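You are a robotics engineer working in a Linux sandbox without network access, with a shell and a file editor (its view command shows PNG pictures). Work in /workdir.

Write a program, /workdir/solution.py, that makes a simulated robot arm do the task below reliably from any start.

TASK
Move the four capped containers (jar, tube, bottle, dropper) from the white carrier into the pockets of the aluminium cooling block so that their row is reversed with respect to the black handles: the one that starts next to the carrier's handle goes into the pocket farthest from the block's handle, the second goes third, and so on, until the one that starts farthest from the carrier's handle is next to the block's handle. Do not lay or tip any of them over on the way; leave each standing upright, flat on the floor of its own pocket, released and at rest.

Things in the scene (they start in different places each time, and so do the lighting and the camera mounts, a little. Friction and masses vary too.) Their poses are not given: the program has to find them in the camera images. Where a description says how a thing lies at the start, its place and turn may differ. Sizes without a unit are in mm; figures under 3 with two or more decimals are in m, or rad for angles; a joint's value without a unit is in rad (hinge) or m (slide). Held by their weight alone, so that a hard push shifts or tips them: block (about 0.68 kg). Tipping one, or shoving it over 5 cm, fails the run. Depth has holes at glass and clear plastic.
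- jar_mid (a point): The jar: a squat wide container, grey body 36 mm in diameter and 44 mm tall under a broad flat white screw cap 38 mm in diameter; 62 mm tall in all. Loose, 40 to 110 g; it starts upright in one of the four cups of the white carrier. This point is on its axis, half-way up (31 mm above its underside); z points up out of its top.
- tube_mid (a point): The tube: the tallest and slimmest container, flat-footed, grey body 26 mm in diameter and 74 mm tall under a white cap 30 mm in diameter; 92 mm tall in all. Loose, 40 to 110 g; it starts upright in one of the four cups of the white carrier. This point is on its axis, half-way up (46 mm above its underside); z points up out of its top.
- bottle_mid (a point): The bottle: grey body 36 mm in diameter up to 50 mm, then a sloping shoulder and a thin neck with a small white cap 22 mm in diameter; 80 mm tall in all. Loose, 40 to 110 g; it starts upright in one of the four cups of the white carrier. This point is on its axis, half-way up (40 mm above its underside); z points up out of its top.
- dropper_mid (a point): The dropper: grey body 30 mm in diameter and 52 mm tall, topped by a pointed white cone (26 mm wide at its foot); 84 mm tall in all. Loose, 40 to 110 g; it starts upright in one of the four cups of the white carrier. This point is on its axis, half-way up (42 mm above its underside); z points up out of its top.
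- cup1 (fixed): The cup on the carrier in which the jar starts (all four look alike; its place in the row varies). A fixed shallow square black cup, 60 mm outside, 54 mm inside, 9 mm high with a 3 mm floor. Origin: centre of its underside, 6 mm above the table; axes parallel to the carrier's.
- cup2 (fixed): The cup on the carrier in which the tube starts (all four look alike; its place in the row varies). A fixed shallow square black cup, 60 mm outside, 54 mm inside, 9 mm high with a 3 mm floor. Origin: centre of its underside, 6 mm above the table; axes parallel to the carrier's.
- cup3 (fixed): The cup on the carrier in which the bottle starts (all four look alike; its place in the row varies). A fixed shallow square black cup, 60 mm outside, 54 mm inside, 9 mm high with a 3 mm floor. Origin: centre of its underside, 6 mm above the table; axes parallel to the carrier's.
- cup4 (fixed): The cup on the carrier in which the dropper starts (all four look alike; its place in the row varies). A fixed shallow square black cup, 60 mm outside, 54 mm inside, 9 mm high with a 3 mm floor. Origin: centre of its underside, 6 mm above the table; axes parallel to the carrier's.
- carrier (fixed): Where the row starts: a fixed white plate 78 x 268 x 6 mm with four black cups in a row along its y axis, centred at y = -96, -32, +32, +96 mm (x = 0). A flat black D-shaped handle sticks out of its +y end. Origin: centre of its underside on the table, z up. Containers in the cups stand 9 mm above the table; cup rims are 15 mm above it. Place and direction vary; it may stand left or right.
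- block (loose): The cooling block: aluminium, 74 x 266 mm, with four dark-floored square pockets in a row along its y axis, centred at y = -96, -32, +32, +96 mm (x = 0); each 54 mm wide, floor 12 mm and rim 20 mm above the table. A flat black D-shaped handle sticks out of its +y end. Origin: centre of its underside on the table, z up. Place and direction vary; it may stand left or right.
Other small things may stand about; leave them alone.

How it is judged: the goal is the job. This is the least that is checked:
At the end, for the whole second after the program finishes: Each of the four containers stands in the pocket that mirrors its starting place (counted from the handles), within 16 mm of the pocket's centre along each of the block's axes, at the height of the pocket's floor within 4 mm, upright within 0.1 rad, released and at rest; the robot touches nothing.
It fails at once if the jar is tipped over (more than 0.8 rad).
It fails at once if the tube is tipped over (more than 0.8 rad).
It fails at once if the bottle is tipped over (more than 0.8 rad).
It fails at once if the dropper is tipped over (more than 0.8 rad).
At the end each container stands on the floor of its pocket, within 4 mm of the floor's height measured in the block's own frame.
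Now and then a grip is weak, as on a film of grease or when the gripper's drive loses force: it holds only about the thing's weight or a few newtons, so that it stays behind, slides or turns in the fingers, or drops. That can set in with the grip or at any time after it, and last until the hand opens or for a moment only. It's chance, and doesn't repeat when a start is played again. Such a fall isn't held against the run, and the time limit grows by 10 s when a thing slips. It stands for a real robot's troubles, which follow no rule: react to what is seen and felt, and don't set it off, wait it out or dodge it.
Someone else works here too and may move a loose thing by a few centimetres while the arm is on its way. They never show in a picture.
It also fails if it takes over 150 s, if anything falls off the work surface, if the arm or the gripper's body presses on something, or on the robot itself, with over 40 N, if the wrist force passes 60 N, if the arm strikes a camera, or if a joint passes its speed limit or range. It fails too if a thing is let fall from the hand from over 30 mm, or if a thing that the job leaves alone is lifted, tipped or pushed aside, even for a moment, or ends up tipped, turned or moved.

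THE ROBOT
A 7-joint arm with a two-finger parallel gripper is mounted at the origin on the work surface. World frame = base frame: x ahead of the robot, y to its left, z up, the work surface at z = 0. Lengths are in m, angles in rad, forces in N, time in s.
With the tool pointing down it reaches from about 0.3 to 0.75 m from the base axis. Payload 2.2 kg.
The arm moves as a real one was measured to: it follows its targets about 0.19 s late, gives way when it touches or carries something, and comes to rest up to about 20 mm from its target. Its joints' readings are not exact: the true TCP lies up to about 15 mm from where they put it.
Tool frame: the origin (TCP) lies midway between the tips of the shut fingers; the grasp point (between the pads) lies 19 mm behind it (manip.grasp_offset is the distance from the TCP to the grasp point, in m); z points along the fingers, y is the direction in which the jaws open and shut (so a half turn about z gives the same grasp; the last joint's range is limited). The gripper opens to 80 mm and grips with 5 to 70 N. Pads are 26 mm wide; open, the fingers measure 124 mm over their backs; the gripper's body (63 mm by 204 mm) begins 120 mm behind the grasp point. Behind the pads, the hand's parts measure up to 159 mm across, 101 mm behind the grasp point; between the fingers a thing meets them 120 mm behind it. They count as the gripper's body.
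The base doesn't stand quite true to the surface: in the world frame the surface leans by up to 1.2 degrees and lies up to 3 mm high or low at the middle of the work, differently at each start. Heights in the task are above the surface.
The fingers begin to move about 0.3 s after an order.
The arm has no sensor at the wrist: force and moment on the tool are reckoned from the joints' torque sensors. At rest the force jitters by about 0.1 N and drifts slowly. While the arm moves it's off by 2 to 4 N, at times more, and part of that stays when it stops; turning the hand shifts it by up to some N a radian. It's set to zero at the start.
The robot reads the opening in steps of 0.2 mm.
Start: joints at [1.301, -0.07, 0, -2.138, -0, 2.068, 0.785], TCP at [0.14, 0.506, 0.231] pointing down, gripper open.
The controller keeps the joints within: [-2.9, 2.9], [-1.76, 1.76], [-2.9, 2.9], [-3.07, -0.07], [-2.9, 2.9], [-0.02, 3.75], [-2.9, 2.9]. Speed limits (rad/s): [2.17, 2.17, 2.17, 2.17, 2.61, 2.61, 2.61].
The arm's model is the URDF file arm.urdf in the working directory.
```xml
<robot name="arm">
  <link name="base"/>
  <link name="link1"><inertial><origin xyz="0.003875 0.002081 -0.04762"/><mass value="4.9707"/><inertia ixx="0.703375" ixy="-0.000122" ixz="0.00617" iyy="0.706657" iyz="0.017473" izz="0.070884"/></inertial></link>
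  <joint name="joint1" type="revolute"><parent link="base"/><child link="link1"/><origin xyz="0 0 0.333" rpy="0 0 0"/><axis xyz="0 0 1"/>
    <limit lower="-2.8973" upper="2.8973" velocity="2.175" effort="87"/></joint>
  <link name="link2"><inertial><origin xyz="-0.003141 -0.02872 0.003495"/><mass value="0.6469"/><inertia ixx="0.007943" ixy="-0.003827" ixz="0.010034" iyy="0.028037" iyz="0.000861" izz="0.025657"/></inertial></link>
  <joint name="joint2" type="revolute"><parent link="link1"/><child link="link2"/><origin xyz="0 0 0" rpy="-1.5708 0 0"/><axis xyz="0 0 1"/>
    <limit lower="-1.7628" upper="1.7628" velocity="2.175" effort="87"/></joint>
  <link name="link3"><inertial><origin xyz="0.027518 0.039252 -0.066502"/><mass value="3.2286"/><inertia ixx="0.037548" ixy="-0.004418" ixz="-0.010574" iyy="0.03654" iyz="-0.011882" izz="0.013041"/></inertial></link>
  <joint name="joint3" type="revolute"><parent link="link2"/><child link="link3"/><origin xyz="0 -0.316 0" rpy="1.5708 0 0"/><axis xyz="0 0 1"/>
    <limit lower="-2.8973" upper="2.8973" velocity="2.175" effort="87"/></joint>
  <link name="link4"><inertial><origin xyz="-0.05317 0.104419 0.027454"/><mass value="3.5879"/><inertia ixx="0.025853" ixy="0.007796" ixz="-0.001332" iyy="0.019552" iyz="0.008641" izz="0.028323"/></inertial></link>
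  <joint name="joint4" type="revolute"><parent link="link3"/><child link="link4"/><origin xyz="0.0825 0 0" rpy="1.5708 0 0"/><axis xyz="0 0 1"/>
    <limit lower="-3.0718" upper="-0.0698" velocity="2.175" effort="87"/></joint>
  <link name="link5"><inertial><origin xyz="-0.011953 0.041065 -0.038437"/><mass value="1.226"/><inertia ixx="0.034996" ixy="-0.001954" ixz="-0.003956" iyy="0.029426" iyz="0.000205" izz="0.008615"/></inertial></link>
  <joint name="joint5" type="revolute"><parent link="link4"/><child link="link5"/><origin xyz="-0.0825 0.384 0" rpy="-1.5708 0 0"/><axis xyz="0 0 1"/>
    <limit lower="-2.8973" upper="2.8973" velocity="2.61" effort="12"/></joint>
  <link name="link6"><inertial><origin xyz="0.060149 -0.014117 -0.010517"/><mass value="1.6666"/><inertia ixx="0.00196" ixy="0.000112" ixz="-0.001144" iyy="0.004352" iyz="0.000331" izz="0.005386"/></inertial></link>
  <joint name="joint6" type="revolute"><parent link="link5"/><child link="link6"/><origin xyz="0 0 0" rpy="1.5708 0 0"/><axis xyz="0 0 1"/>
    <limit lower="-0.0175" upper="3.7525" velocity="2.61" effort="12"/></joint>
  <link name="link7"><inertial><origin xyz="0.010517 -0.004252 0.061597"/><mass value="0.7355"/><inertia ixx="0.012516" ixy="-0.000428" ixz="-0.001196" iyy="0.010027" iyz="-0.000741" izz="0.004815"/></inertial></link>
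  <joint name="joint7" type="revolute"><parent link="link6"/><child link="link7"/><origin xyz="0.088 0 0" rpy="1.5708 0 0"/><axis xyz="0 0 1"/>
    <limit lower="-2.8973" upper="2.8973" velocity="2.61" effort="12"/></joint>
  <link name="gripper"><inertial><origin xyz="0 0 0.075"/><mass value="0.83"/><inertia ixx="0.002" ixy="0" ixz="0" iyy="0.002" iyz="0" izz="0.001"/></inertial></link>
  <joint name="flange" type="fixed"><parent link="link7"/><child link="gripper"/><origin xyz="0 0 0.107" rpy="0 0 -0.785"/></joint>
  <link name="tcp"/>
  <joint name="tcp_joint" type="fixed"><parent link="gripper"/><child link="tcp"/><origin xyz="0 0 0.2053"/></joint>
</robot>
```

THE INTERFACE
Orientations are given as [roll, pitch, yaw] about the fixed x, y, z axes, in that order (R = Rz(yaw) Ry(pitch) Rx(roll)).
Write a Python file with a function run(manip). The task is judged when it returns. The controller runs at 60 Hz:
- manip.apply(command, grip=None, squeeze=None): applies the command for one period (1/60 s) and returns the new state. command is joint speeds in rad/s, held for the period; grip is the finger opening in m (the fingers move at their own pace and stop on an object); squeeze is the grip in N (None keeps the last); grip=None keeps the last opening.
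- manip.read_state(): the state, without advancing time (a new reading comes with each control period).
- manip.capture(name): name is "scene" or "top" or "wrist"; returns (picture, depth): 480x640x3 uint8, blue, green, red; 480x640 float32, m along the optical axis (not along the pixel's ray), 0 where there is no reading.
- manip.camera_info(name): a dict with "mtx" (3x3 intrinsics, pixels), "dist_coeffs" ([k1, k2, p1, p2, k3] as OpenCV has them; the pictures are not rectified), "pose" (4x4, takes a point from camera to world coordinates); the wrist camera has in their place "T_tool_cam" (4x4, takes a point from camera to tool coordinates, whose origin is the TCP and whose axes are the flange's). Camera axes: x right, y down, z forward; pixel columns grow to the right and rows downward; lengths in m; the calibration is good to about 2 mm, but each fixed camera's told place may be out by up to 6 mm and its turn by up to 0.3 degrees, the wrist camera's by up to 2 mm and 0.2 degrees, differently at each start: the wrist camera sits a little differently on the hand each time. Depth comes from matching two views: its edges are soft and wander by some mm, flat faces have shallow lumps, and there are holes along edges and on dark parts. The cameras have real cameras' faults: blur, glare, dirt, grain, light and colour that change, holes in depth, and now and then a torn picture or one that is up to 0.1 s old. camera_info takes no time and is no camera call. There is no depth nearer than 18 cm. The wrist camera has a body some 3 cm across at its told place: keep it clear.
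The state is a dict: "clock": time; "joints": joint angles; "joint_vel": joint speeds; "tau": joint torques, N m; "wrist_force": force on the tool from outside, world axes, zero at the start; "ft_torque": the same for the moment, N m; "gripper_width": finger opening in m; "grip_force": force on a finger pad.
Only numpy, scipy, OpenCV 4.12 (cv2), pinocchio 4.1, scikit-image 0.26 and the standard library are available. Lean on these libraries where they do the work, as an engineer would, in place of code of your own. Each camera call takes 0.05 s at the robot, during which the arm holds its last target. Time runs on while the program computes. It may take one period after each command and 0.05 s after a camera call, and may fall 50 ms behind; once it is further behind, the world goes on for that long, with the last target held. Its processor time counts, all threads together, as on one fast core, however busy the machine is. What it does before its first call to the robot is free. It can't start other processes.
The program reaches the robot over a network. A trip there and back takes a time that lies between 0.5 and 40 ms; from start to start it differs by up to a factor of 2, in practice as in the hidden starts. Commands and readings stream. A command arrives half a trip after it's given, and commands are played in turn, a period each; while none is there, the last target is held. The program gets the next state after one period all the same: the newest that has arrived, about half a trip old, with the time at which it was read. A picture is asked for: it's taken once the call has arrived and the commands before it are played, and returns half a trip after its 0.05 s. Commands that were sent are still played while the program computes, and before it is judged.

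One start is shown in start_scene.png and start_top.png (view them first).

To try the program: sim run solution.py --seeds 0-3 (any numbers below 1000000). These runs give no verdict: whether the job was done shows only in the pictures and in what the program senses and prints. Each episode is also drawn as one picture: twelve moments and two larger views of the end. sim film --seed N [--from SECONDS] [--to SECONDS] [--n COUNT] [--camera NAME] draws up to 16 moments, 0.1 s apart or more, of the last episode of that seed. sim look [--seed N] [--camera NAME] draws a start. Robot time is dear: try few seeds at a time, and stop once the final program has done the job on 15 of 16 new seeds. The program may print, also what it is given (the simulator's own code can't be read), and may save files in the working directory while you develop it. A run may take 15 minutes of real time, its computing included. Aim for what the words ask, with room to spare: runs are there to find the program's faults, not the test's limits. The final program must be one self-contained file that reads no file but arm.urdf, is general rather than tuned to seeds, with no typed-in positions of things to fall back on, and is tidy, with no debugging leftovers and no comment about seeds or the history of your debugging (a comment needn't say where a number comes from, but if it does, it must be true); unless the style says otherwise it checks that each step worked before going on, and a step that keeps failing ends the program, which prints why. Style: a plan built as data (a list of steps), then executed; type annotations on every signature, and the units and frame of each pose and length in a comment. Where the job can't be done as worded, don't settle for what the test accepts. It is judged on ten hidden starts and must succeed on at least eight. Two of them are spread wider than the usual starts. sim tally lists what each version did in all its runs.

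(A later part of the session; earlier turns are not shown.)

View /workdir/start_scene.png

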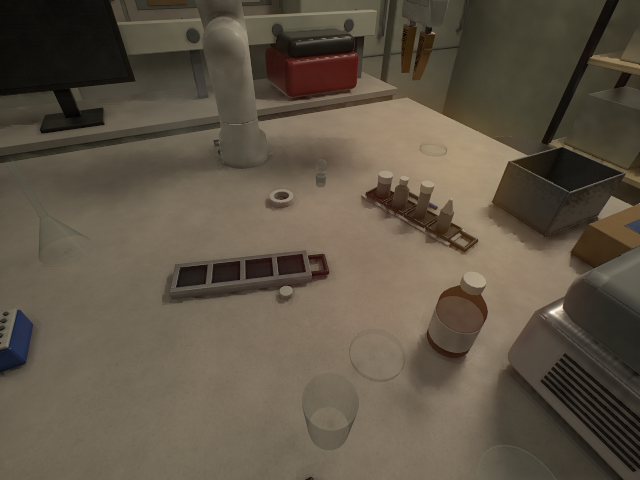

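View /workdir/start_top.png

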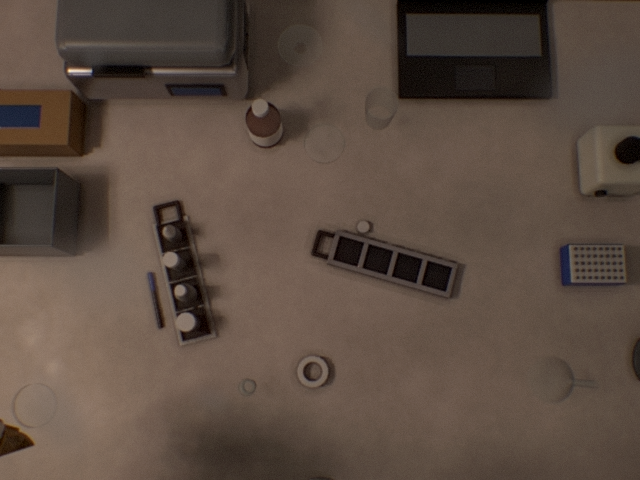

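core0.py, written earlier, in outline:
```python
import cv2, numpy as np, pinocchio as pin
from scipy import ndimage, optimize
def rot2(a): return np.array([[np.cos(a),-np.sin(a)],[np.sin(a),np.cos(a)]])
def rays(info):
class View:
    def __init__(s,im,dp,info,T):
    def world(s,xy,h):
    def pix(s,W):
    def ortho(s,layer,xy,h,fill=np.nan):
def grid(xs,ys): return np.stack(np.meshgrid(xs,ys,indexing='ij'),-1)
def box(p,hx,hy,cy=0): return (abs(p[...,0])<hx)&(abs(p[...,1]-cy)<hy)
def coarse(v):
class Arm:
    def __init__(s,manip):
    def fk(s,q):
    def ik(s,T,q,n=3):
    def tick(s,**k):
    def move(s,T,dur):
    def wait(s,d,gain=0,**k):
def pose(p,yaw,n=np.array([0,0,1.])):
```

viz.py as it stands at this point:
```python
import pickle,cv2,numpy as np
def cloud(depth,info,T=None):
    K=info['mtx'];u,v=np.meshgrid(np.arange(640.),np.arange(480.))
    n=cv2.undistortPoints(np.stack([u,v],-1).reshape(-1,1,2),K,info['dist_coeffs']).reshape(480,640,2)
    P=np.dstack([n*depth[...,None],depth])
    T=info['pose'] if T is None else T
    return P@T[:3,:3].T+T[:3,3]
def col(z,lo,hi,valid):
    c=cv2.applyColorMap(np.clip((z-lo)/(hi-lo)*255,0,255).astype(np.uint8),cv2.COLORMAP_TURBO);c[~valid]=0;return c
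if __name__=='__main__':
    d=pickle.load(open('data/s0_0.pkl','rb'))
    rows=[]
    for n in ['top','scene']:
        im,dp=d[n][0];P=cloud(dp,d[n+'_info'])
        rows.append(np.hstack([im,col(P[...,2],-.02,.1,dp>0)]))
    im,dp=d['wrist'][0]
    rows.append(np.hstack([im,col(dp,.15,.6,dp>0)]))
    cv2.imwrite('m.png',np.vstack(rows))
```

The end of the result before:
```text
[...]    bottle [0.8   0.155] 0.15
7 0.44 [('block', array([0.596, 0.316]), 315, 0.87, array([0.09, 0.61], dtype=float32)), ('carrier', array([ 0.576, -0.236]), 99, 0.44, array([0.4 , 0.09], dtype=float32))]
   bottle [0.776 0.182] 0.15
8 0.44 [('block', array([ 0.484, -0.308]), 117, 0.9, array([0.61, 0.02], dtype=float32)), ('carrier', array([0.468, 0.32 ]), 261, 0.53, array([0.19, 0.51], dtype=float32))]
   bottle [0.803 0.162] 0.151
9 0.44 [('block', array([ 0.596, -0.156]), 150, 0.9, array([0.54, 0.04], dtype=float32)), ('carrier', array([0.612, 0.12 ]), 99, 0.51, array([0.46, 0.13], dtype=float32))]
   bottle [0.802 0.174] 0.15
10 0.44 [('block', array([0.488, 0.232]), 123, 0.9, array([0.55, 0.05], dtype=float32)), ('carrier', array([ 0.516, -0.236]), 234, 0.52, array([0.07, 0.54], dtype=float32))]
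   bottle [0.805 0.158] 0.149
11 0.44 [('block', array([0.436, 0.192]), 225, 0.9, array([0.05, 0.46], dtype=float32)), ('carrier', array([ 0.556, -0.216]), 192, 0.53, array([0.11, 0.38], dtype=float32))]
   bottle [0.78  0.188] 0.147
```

```bash
cd /workdir; cat > p1.py <<'E'
import pickle,os
def run(manip):
    arm=Arm(manip);ti=manip.camera_info('top');wi=manip.camera_info('wrist')
    fr=[manip.capture('top') for _ in range(3)]
    D=np.stack([x[1] for x in fr]);dp=(D.sum(0)/np.maximum((D>0).sum(0),1)).astype(np.float32)
    top=View(fr[0][0],dp,ti,ti['pose']);o=coarse(top);shots=[]
    def shot(tag,n=2):
        f=[manip.capture('wrist') for _ in range(n)];arm.tick();T=arm.fk(arm.st['joints'])
        shots.append(dict(tag=tag,f=f,T=T,st=arm.st));return View(*f[-1],wi,T@wi['T_tool_cam'])
    def yawof(c,a):
        r=np.arctan2(c[1],c[0])+.3;y=a+np.pi/2
        return r+(y-r+np.pi/2)%np.pi-np.pi/2
    def go(T,d):
        arm.tag='move';arm.move(T,d);arm.tag='wait';arm.wait(.4);arm.tag='int';arm.wait(1.0,3.);arm.tag=''
    c,a=o['carrier'][:2];y=yawof(c,a);ex=np.array([np.cos(y),np.sin(y)])
    go(pose(top.world(c,.17),y,top.n),2.5);shot('carrier')
    p=c+ex*.032
    go(pose(top.world(p,.125),y,top.n),1);v=shot('hover')
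    m=v.ok&(v.h>.055)&(v.h<.108)&(np.linalg.norm(v.xy-p,axis=-1)<.034);ht=np.percentile(v.h[m],97);m&=v.h>ht-.012
    q=np.median(v.xy[m],0);print(p,q,ht,top.c,v.c)
    go(pose(v.world(q,.125),y,v.n),.7);shot('hover2')
    go(pose(v.world(q,.030),y,v.n),1.5);shot('down')
    arm.tag='close';arm.wait(1.5,grip=0.,squeeze=25);shot('closed')
    go(pose(v.world(q,.05),y,v.n),.7);shot('lift1')
    go(pose(v.world(q,.15),y,v.n),1.2);shot('lift')
    c,a=o['block'][:2];yb=yawof(c,a);eb=np.array([np.cos(yb),np.sin(yb)])
    go(pose(top.world(c-eb*.032,.15),yb,top.n),2.5);w=shot('block')
    go(pose(w.world(c-eb*.032,.07),yb,w.n),1.2);shot('blocklow')
    go(pose(w.world(c-eb*.032,.15),yb,w.n),1.2)
    go(pose(v.world(q,.15),y,v.n),2.5);shot('back')
    go(pose(v.world(q,.045),y,v.n),1.2);shot('back2')
    arm.tag='press';arm.move(pose(v.world(q,.022),y,v.n),2.0);arm.wait(.6);shot('pressed')
    arm.move(pose(v.world(q,.029),y,v.n),.5);arm.tag='open';arm.wait(1.2,grip=.08)
    go(pose(v.world(q,.125),y,v.n),1.2);shot('after')
    k=len([f for f in os.listdir('data') if f.startswith('s1_')])
    pickle.dump(dict(shots=shots,log=arm.log,wi=wi,o=o),open(f'data/s1_{k}.pkl','wb'))
E
cat core0.py p1.py > probe1.py; sim run probe1.py --seeds 0; sim run probe1.py --seeds 1
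```

```text
seed 0: ran (43.94 s, 0.69 s of it while the program computed)
  peaks (forces smoothed over 0.04 s; joint_speed as a share of its limit): {'wrist_N': 1.33, 'joint_speed': 0.67}
  printed:
    [ 0.47934491 -0.1518247 ] [ 0.47352438 -0.16114899] 0.10197834 [-0.0018911   0.01240973  0.00201046] [ 0.00274197 -0.00183814  0.00454017]
seed 0 drawn, picture: /workdir/pics/film_13_0.png
1 run
seed 1: ran (44.12 s, 0.72 s of it while the program computed)
  peaks (forces smoothed over 0.04 s; joint_speed as a share of its limit): {'wrist_N': 4.4, 'joint_speed': 0.36}
  printed:
    [0.46188854 0.28643381] [0.46976846 0.27214561] 0.07192837 [-0.01899875  0.00397062  0.0077085 ] [-0.00728412 -0.01324771  0.01287754]
seed 1 drawn, picture: /workdir/pics/film_14_1.png
1 run
```

```bash
cd /workdir; cat > t3.py <<'E'
import pickle,sys
from core0 import *
from viz import col
for k in range(2):
    d=pickle.load(open(f'data/s1_{k}.pkl','rb'));wi=d['wi'];out=[]
    for s in d['shots']:
        v=View(*s['f'][1],wi,s['T']@wi['T_tool_cam'])
        print(s['tag'],s['T'][:3,3].round(4),v.c.round(4),'tcp h',round(s['T'][2,3]-s['T'][:2,3]@v.c[:2]-v.c[2],4),s['st']['wrist_force'].round(2),s['st']['gripper_width'],s['st']['grip_force'])
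        if s['tag'] in['carrier','hover2','down','closed','lift','block','blocklow','pressed']:
            out.append(np.hstack([v.im,col(v.h,-.01,.11,v.ok)]))
    cv2.imwrite(f'm{k}.png',cv2.resize(np.vstack([np.hstack(out[i:i+2]) for i in range(0,8,2)]),None,fx=.78,fy=.78,interpolation=cv2.INTER_AREA))
E
python3 t3.py
```

View /workdir/m0.png

View /workdir/m1.png

View /workdir/pics/film_14_1.png

```text
carrier [ 0.4774 -0.1224  0.1691] [ 0.0034 -0.0027  0.0045] tcp h 0.1626 [-1.43 -8.53 -0.96] 0.080496 0.0
hover [ 0.4823 -0.1539  0.1239] [ 0.0027 -0.0018  0.0045] tcp h 0.1178 [-1.29 -7.56 -1.15] 0.080496 0.0
hover2 [ 0.4717 -0.1611  0.1319] [ 0.0027 -0.0019  0.0044] tcp h 0.1259 [-0.56 -9.16 -0.31] 0.080496 0.0
down [ 0.4755 -0.1625  0.0351] [0.0041 0.0005 0.0042] tcp h 0.0291 [-0.73 -8.13 -0.98] 0.080496 0.0
closed [ 0.4758 -0.1626  0.0353] [0.0036 0.0003 0.0041] tcp h 0.0295 [-0.85 -8.06 -0.73] 0.02574 24.998771607060917
lift1 [ 0.4705 -0.1608  0.0568] [0.0021 0.     0.0044] tcp h 0.0514 [-0.4  -8.4  -1.04] 0.02574 24.99671719255275
lift [ 0.4744 -0.1609  0.1546] [ 0.002  -0.0024  0.0044] tcp h 0.1488 [-0.03 -8.85 -0.86] 0.02574 24.996708573162323
block [0.4372 0.2724 0.1535] [0.01   0.0049 0.0053] tcp h 0.1425 [ 3.65 -4.71 -0.86] 0.02574 24.996617766591953
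blocklow [0.4354 0.2724 0.0799] [0.0096 0.0059 0.0051] tcp h 0.0691 [ 3.11 -4.42  0.97] 0.02574 24.99662993956008
back [ 0.4746 -0.1622  0.1553] [ 0.0034 -0.0029  0.0041] tcp h 0.1491 [-1.   -9.24 -0.55] 0.02574 24.996589666698128
back2 [ 0.4729 -0.1609  0.052 ] [ 0.0045 -0.0004  0.0044] tcp h 0.0454 [-0.24 -9.41 -1.38] 0.02574 24.996623128390638
pressed [ 0.4686 -0.1593  0.037 ] [0.0037 0.0005 0.0041] tcp h 0.0312 [ -0.16 -10.06   0.46] 0.02574 24.99659840395907
after [ 0.4736 -0.1613  0.1294] [ 0.0021 -0.0019  0.0043] tcp h 0.1238 [-0.59 -9.57  0.09] 0.080028 0.0
carrier [0.4561 0.2562 0.1697] [-0.0076 -0.014   0.0128] tcp h 0.164 [-0.97  0.85 -0.86] 0.080496 0.0
hover [0.4654 0.2873 0.1239] [-0.0073 -0.0132  0.0129] tcp h 0.1182 [-0.01  0.5   0.36] 0.080496 0.0
hover2 [0.4718 0.2736 0.1317] [-0.0078 -0.0136  0.013 ] tcp h 0.1261 [0.78 0.94 0.9 ] 0.080496 0.0
down [0.4702 0.2731 0.0332] [-0.0082 -0.0117  0.0125] tcp h 0.0277 [0.26 0.04 1.27] 0.080496 0.0
closed [0.4702 0.2731 0.0332] [-0.0082 -0.0116  0.0124] tcp h 0.0278 [0.24 0.1  0.99] 0.034319999999999996 25.00001850159606
lift1 [0.4685 0.2718 0.0591] [-0.0079 -0.0118  0.0124] tcp h 0.0536 [-1.08 -0.13 -1.07] 0.034319999999999996 25.000016195699573
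lift [0.4694 0.2714 0.1561] [-0.0072 -0.0142  0.0127] tcp h 0.1507 [ 0.77  0.9  -0.51] 0.034319999999999996 25.000031169620343
block [ 0.6292 -0.2927  0.1445] [-0.0226 -0.0221  0.0128] tcp h 0.1394 [-0.42  1.18 -0.07] 0.034319999999999996 25.000052491086535
blocklow [ 0.6282 -0.2868  0.0773] [-0.0222 -0.0227  0.013 ] tcp h 0.0717 [ 0.58 -0.24 -1.9 ] 0.034319999999999996 25.000025173067115
back [0.4727 0.2752 0.1511] [-0.0067 -0.0137  0.0129] tcp h 0.1452 [-0.74  0.51  0.2 ] 0.034319999999999996 25.0000189137063
back2 [0.4705 0.2744 0.0507] [-0.0083 -0.0116  0.0122] tcp h 0.0456 [-0.48 -0.01 -0.39] 0.034319999999999996 25.00002334039891
pressed [0.47   0.2741 0.0332] [-0.0082 -0.0116  0.0124] tcp h 0.0278 [-0.42 -0.8   2.91] 0.034319999999999996 24.99992263445165
after [0.4706 0.274  0.1324] [-0.0083 -0.0141  0.0129] tcp h 0.1273 [ 0.03  1.17 -0.21] 0.080028 0.0
```

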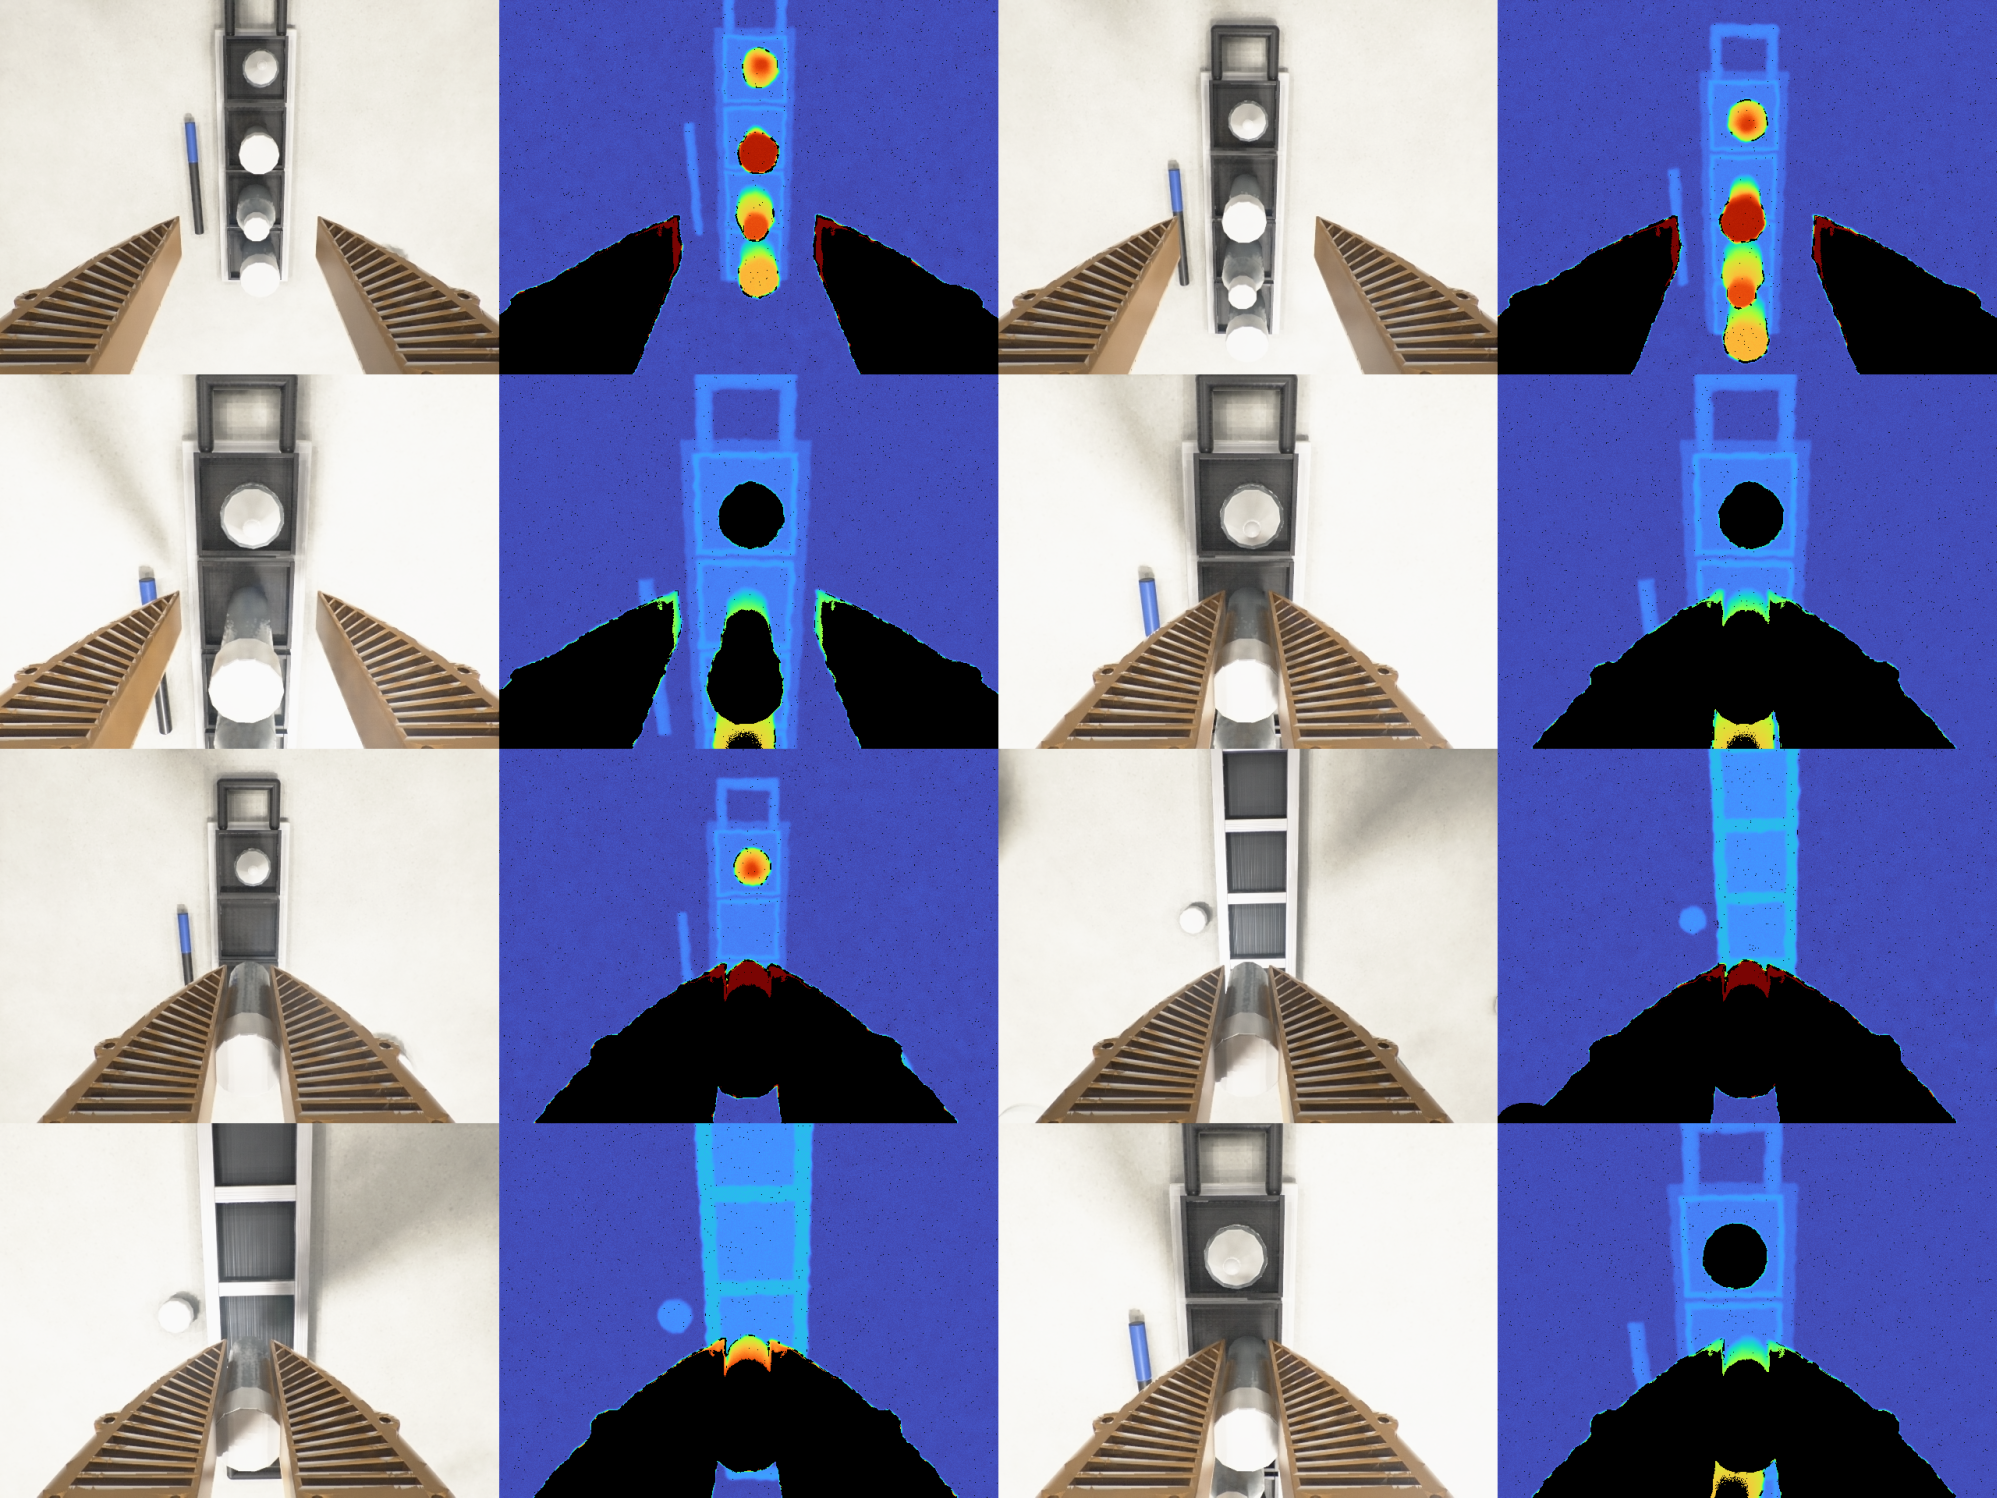

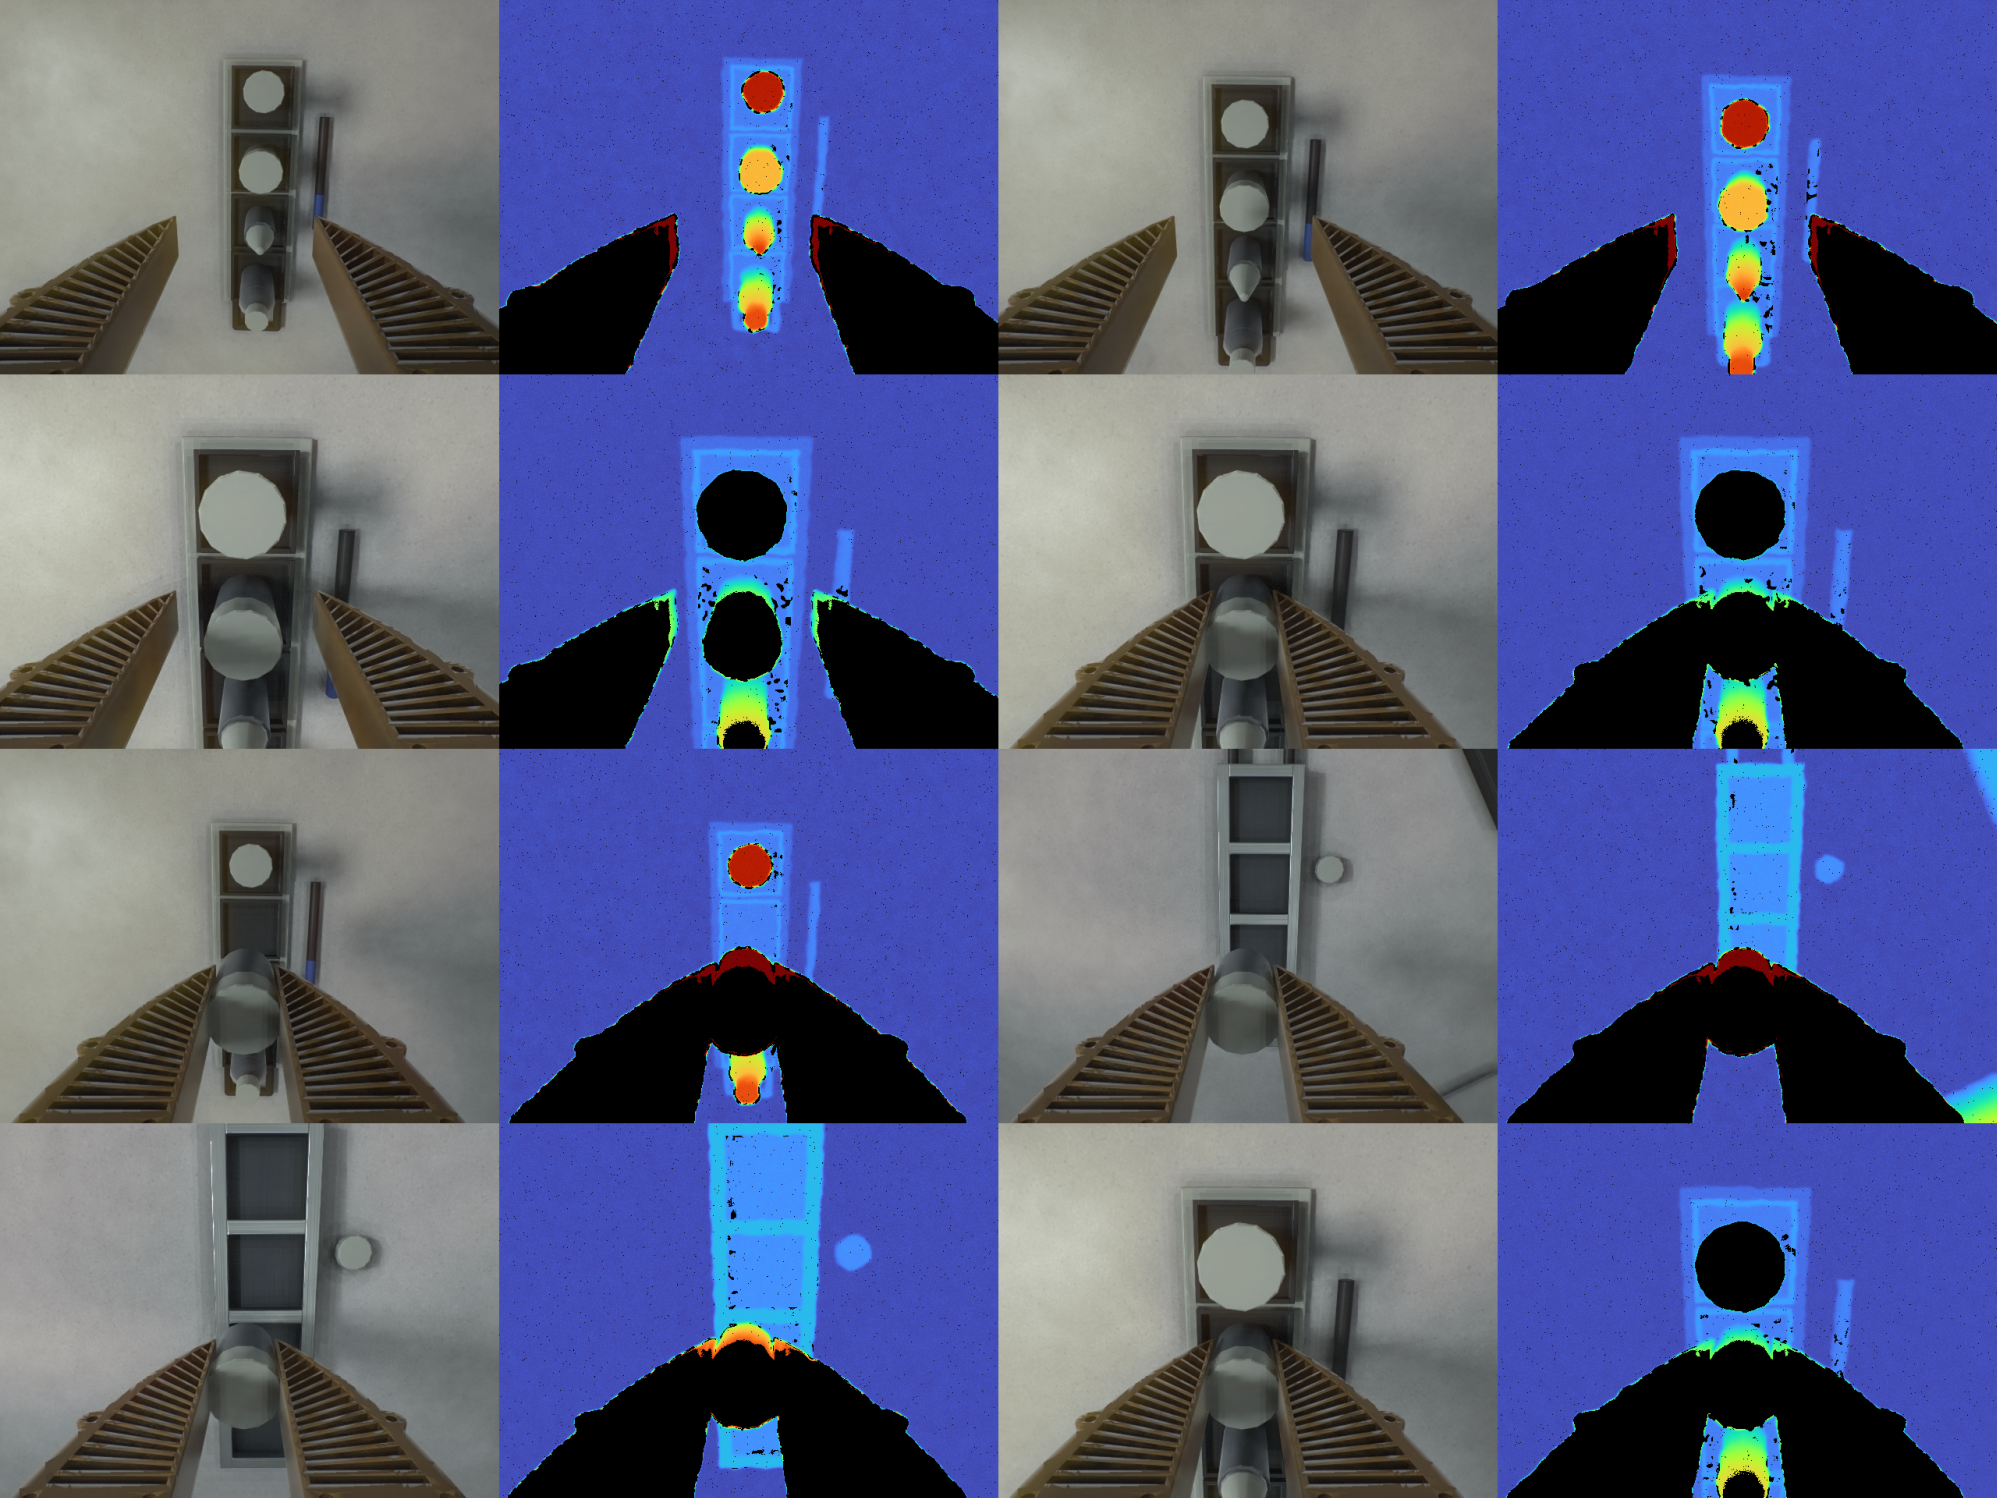

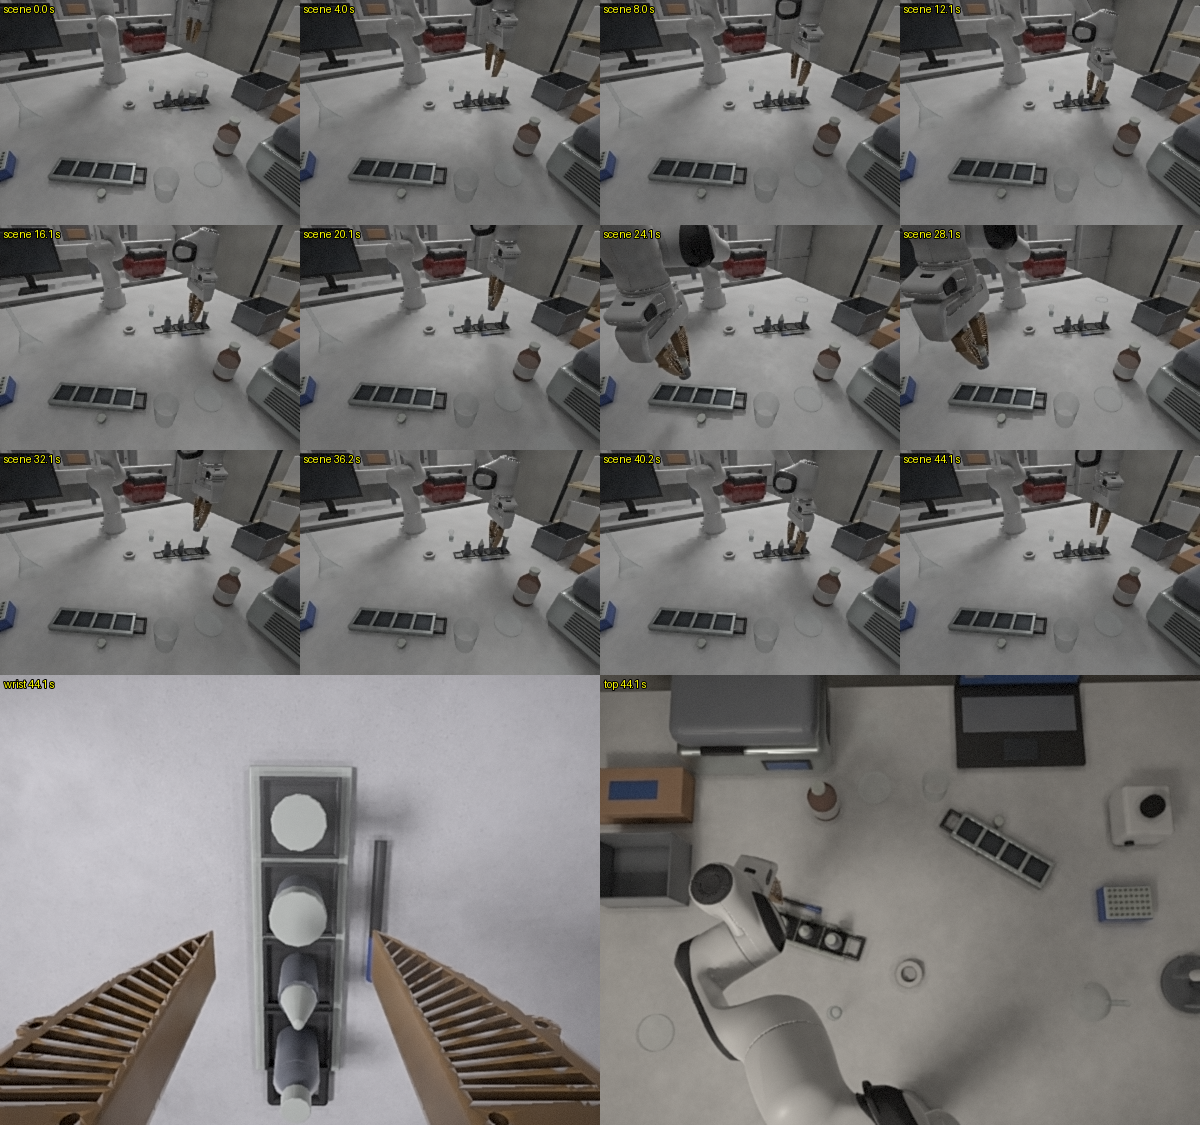

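```bash
cd /workdir; cat > plot.py <<'E'
import cv2,numpy as np
def plot(t,ys,lo,hi,title,W=1900,H=190):
    im=np.full((H,W,3),255,np.uint8);C=[(0,0,220),(0,160,0),(220,0,0),(0,0,0),(200,0,200)]
    X=lambda a:(a-t[0])/(t[-1]-t[0])*(W-1);Y=lambda a:(hi-np.clip(a,lo,hi))/(hi-lo)*(H-1)
    for s in range(int(t[0])+1,int(t[-1])+1):
        cv2.line(im,(int(X(s)),0),(int(X(s)),H),(230,230,230));cv2.putText(im,str(s),(int(X(s)),H-3),0,.35,(0,0,0))
    cv2.line(im,(0,int(Y(0))),(W,int(Y(0))),(150,150,150));cv2.line(im,(0,0),(W,0),(0,0,0))
    for y,c in zip(ys,C): cv2.polylines(im,[np.c_[X(t),Y(y)].astype(np.int32)],False,c,1,cv2.LINE_AA)
    cv2.putText(im,f'{title} [{lo},{hi}]',(5,14),0,.5,(0,0,0));return im
E
cat > t4.py <<'E'
import pickle
from core0 import *
from plot import plot
d=pickle.load(open('data/s1_0.pkl','rb'));L=d['log'];g=lambda k:np.array([l[k] for l in L])
t=g('clock');q=g('joints');cmd=g('cmd');ref=g('ref');dl=11
sh=lambda a:np.vstack([a[:1].repeat(dl,0),a[:-dl]])
R=[plot(t,[(sh(cmd)-q)[:,j]*1e3,(sh(ref)-q)[:,j]*1e3,g('joint_vel')[:,j]*100],-30,30,f'j{j+1} cmd-q red, ref-q green, vel') for j in range(7)]
R.append(plot(t,list(g('wrist_force').T),-10,10,'F'))
R.append(plot(t,[g('gripper_width')*1e3,g('grip_force')],0,85,'w'))
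cv2.imwrite('m.png',np.vstack(R))
E
python3 t4.py
```

View /workdir/m.png

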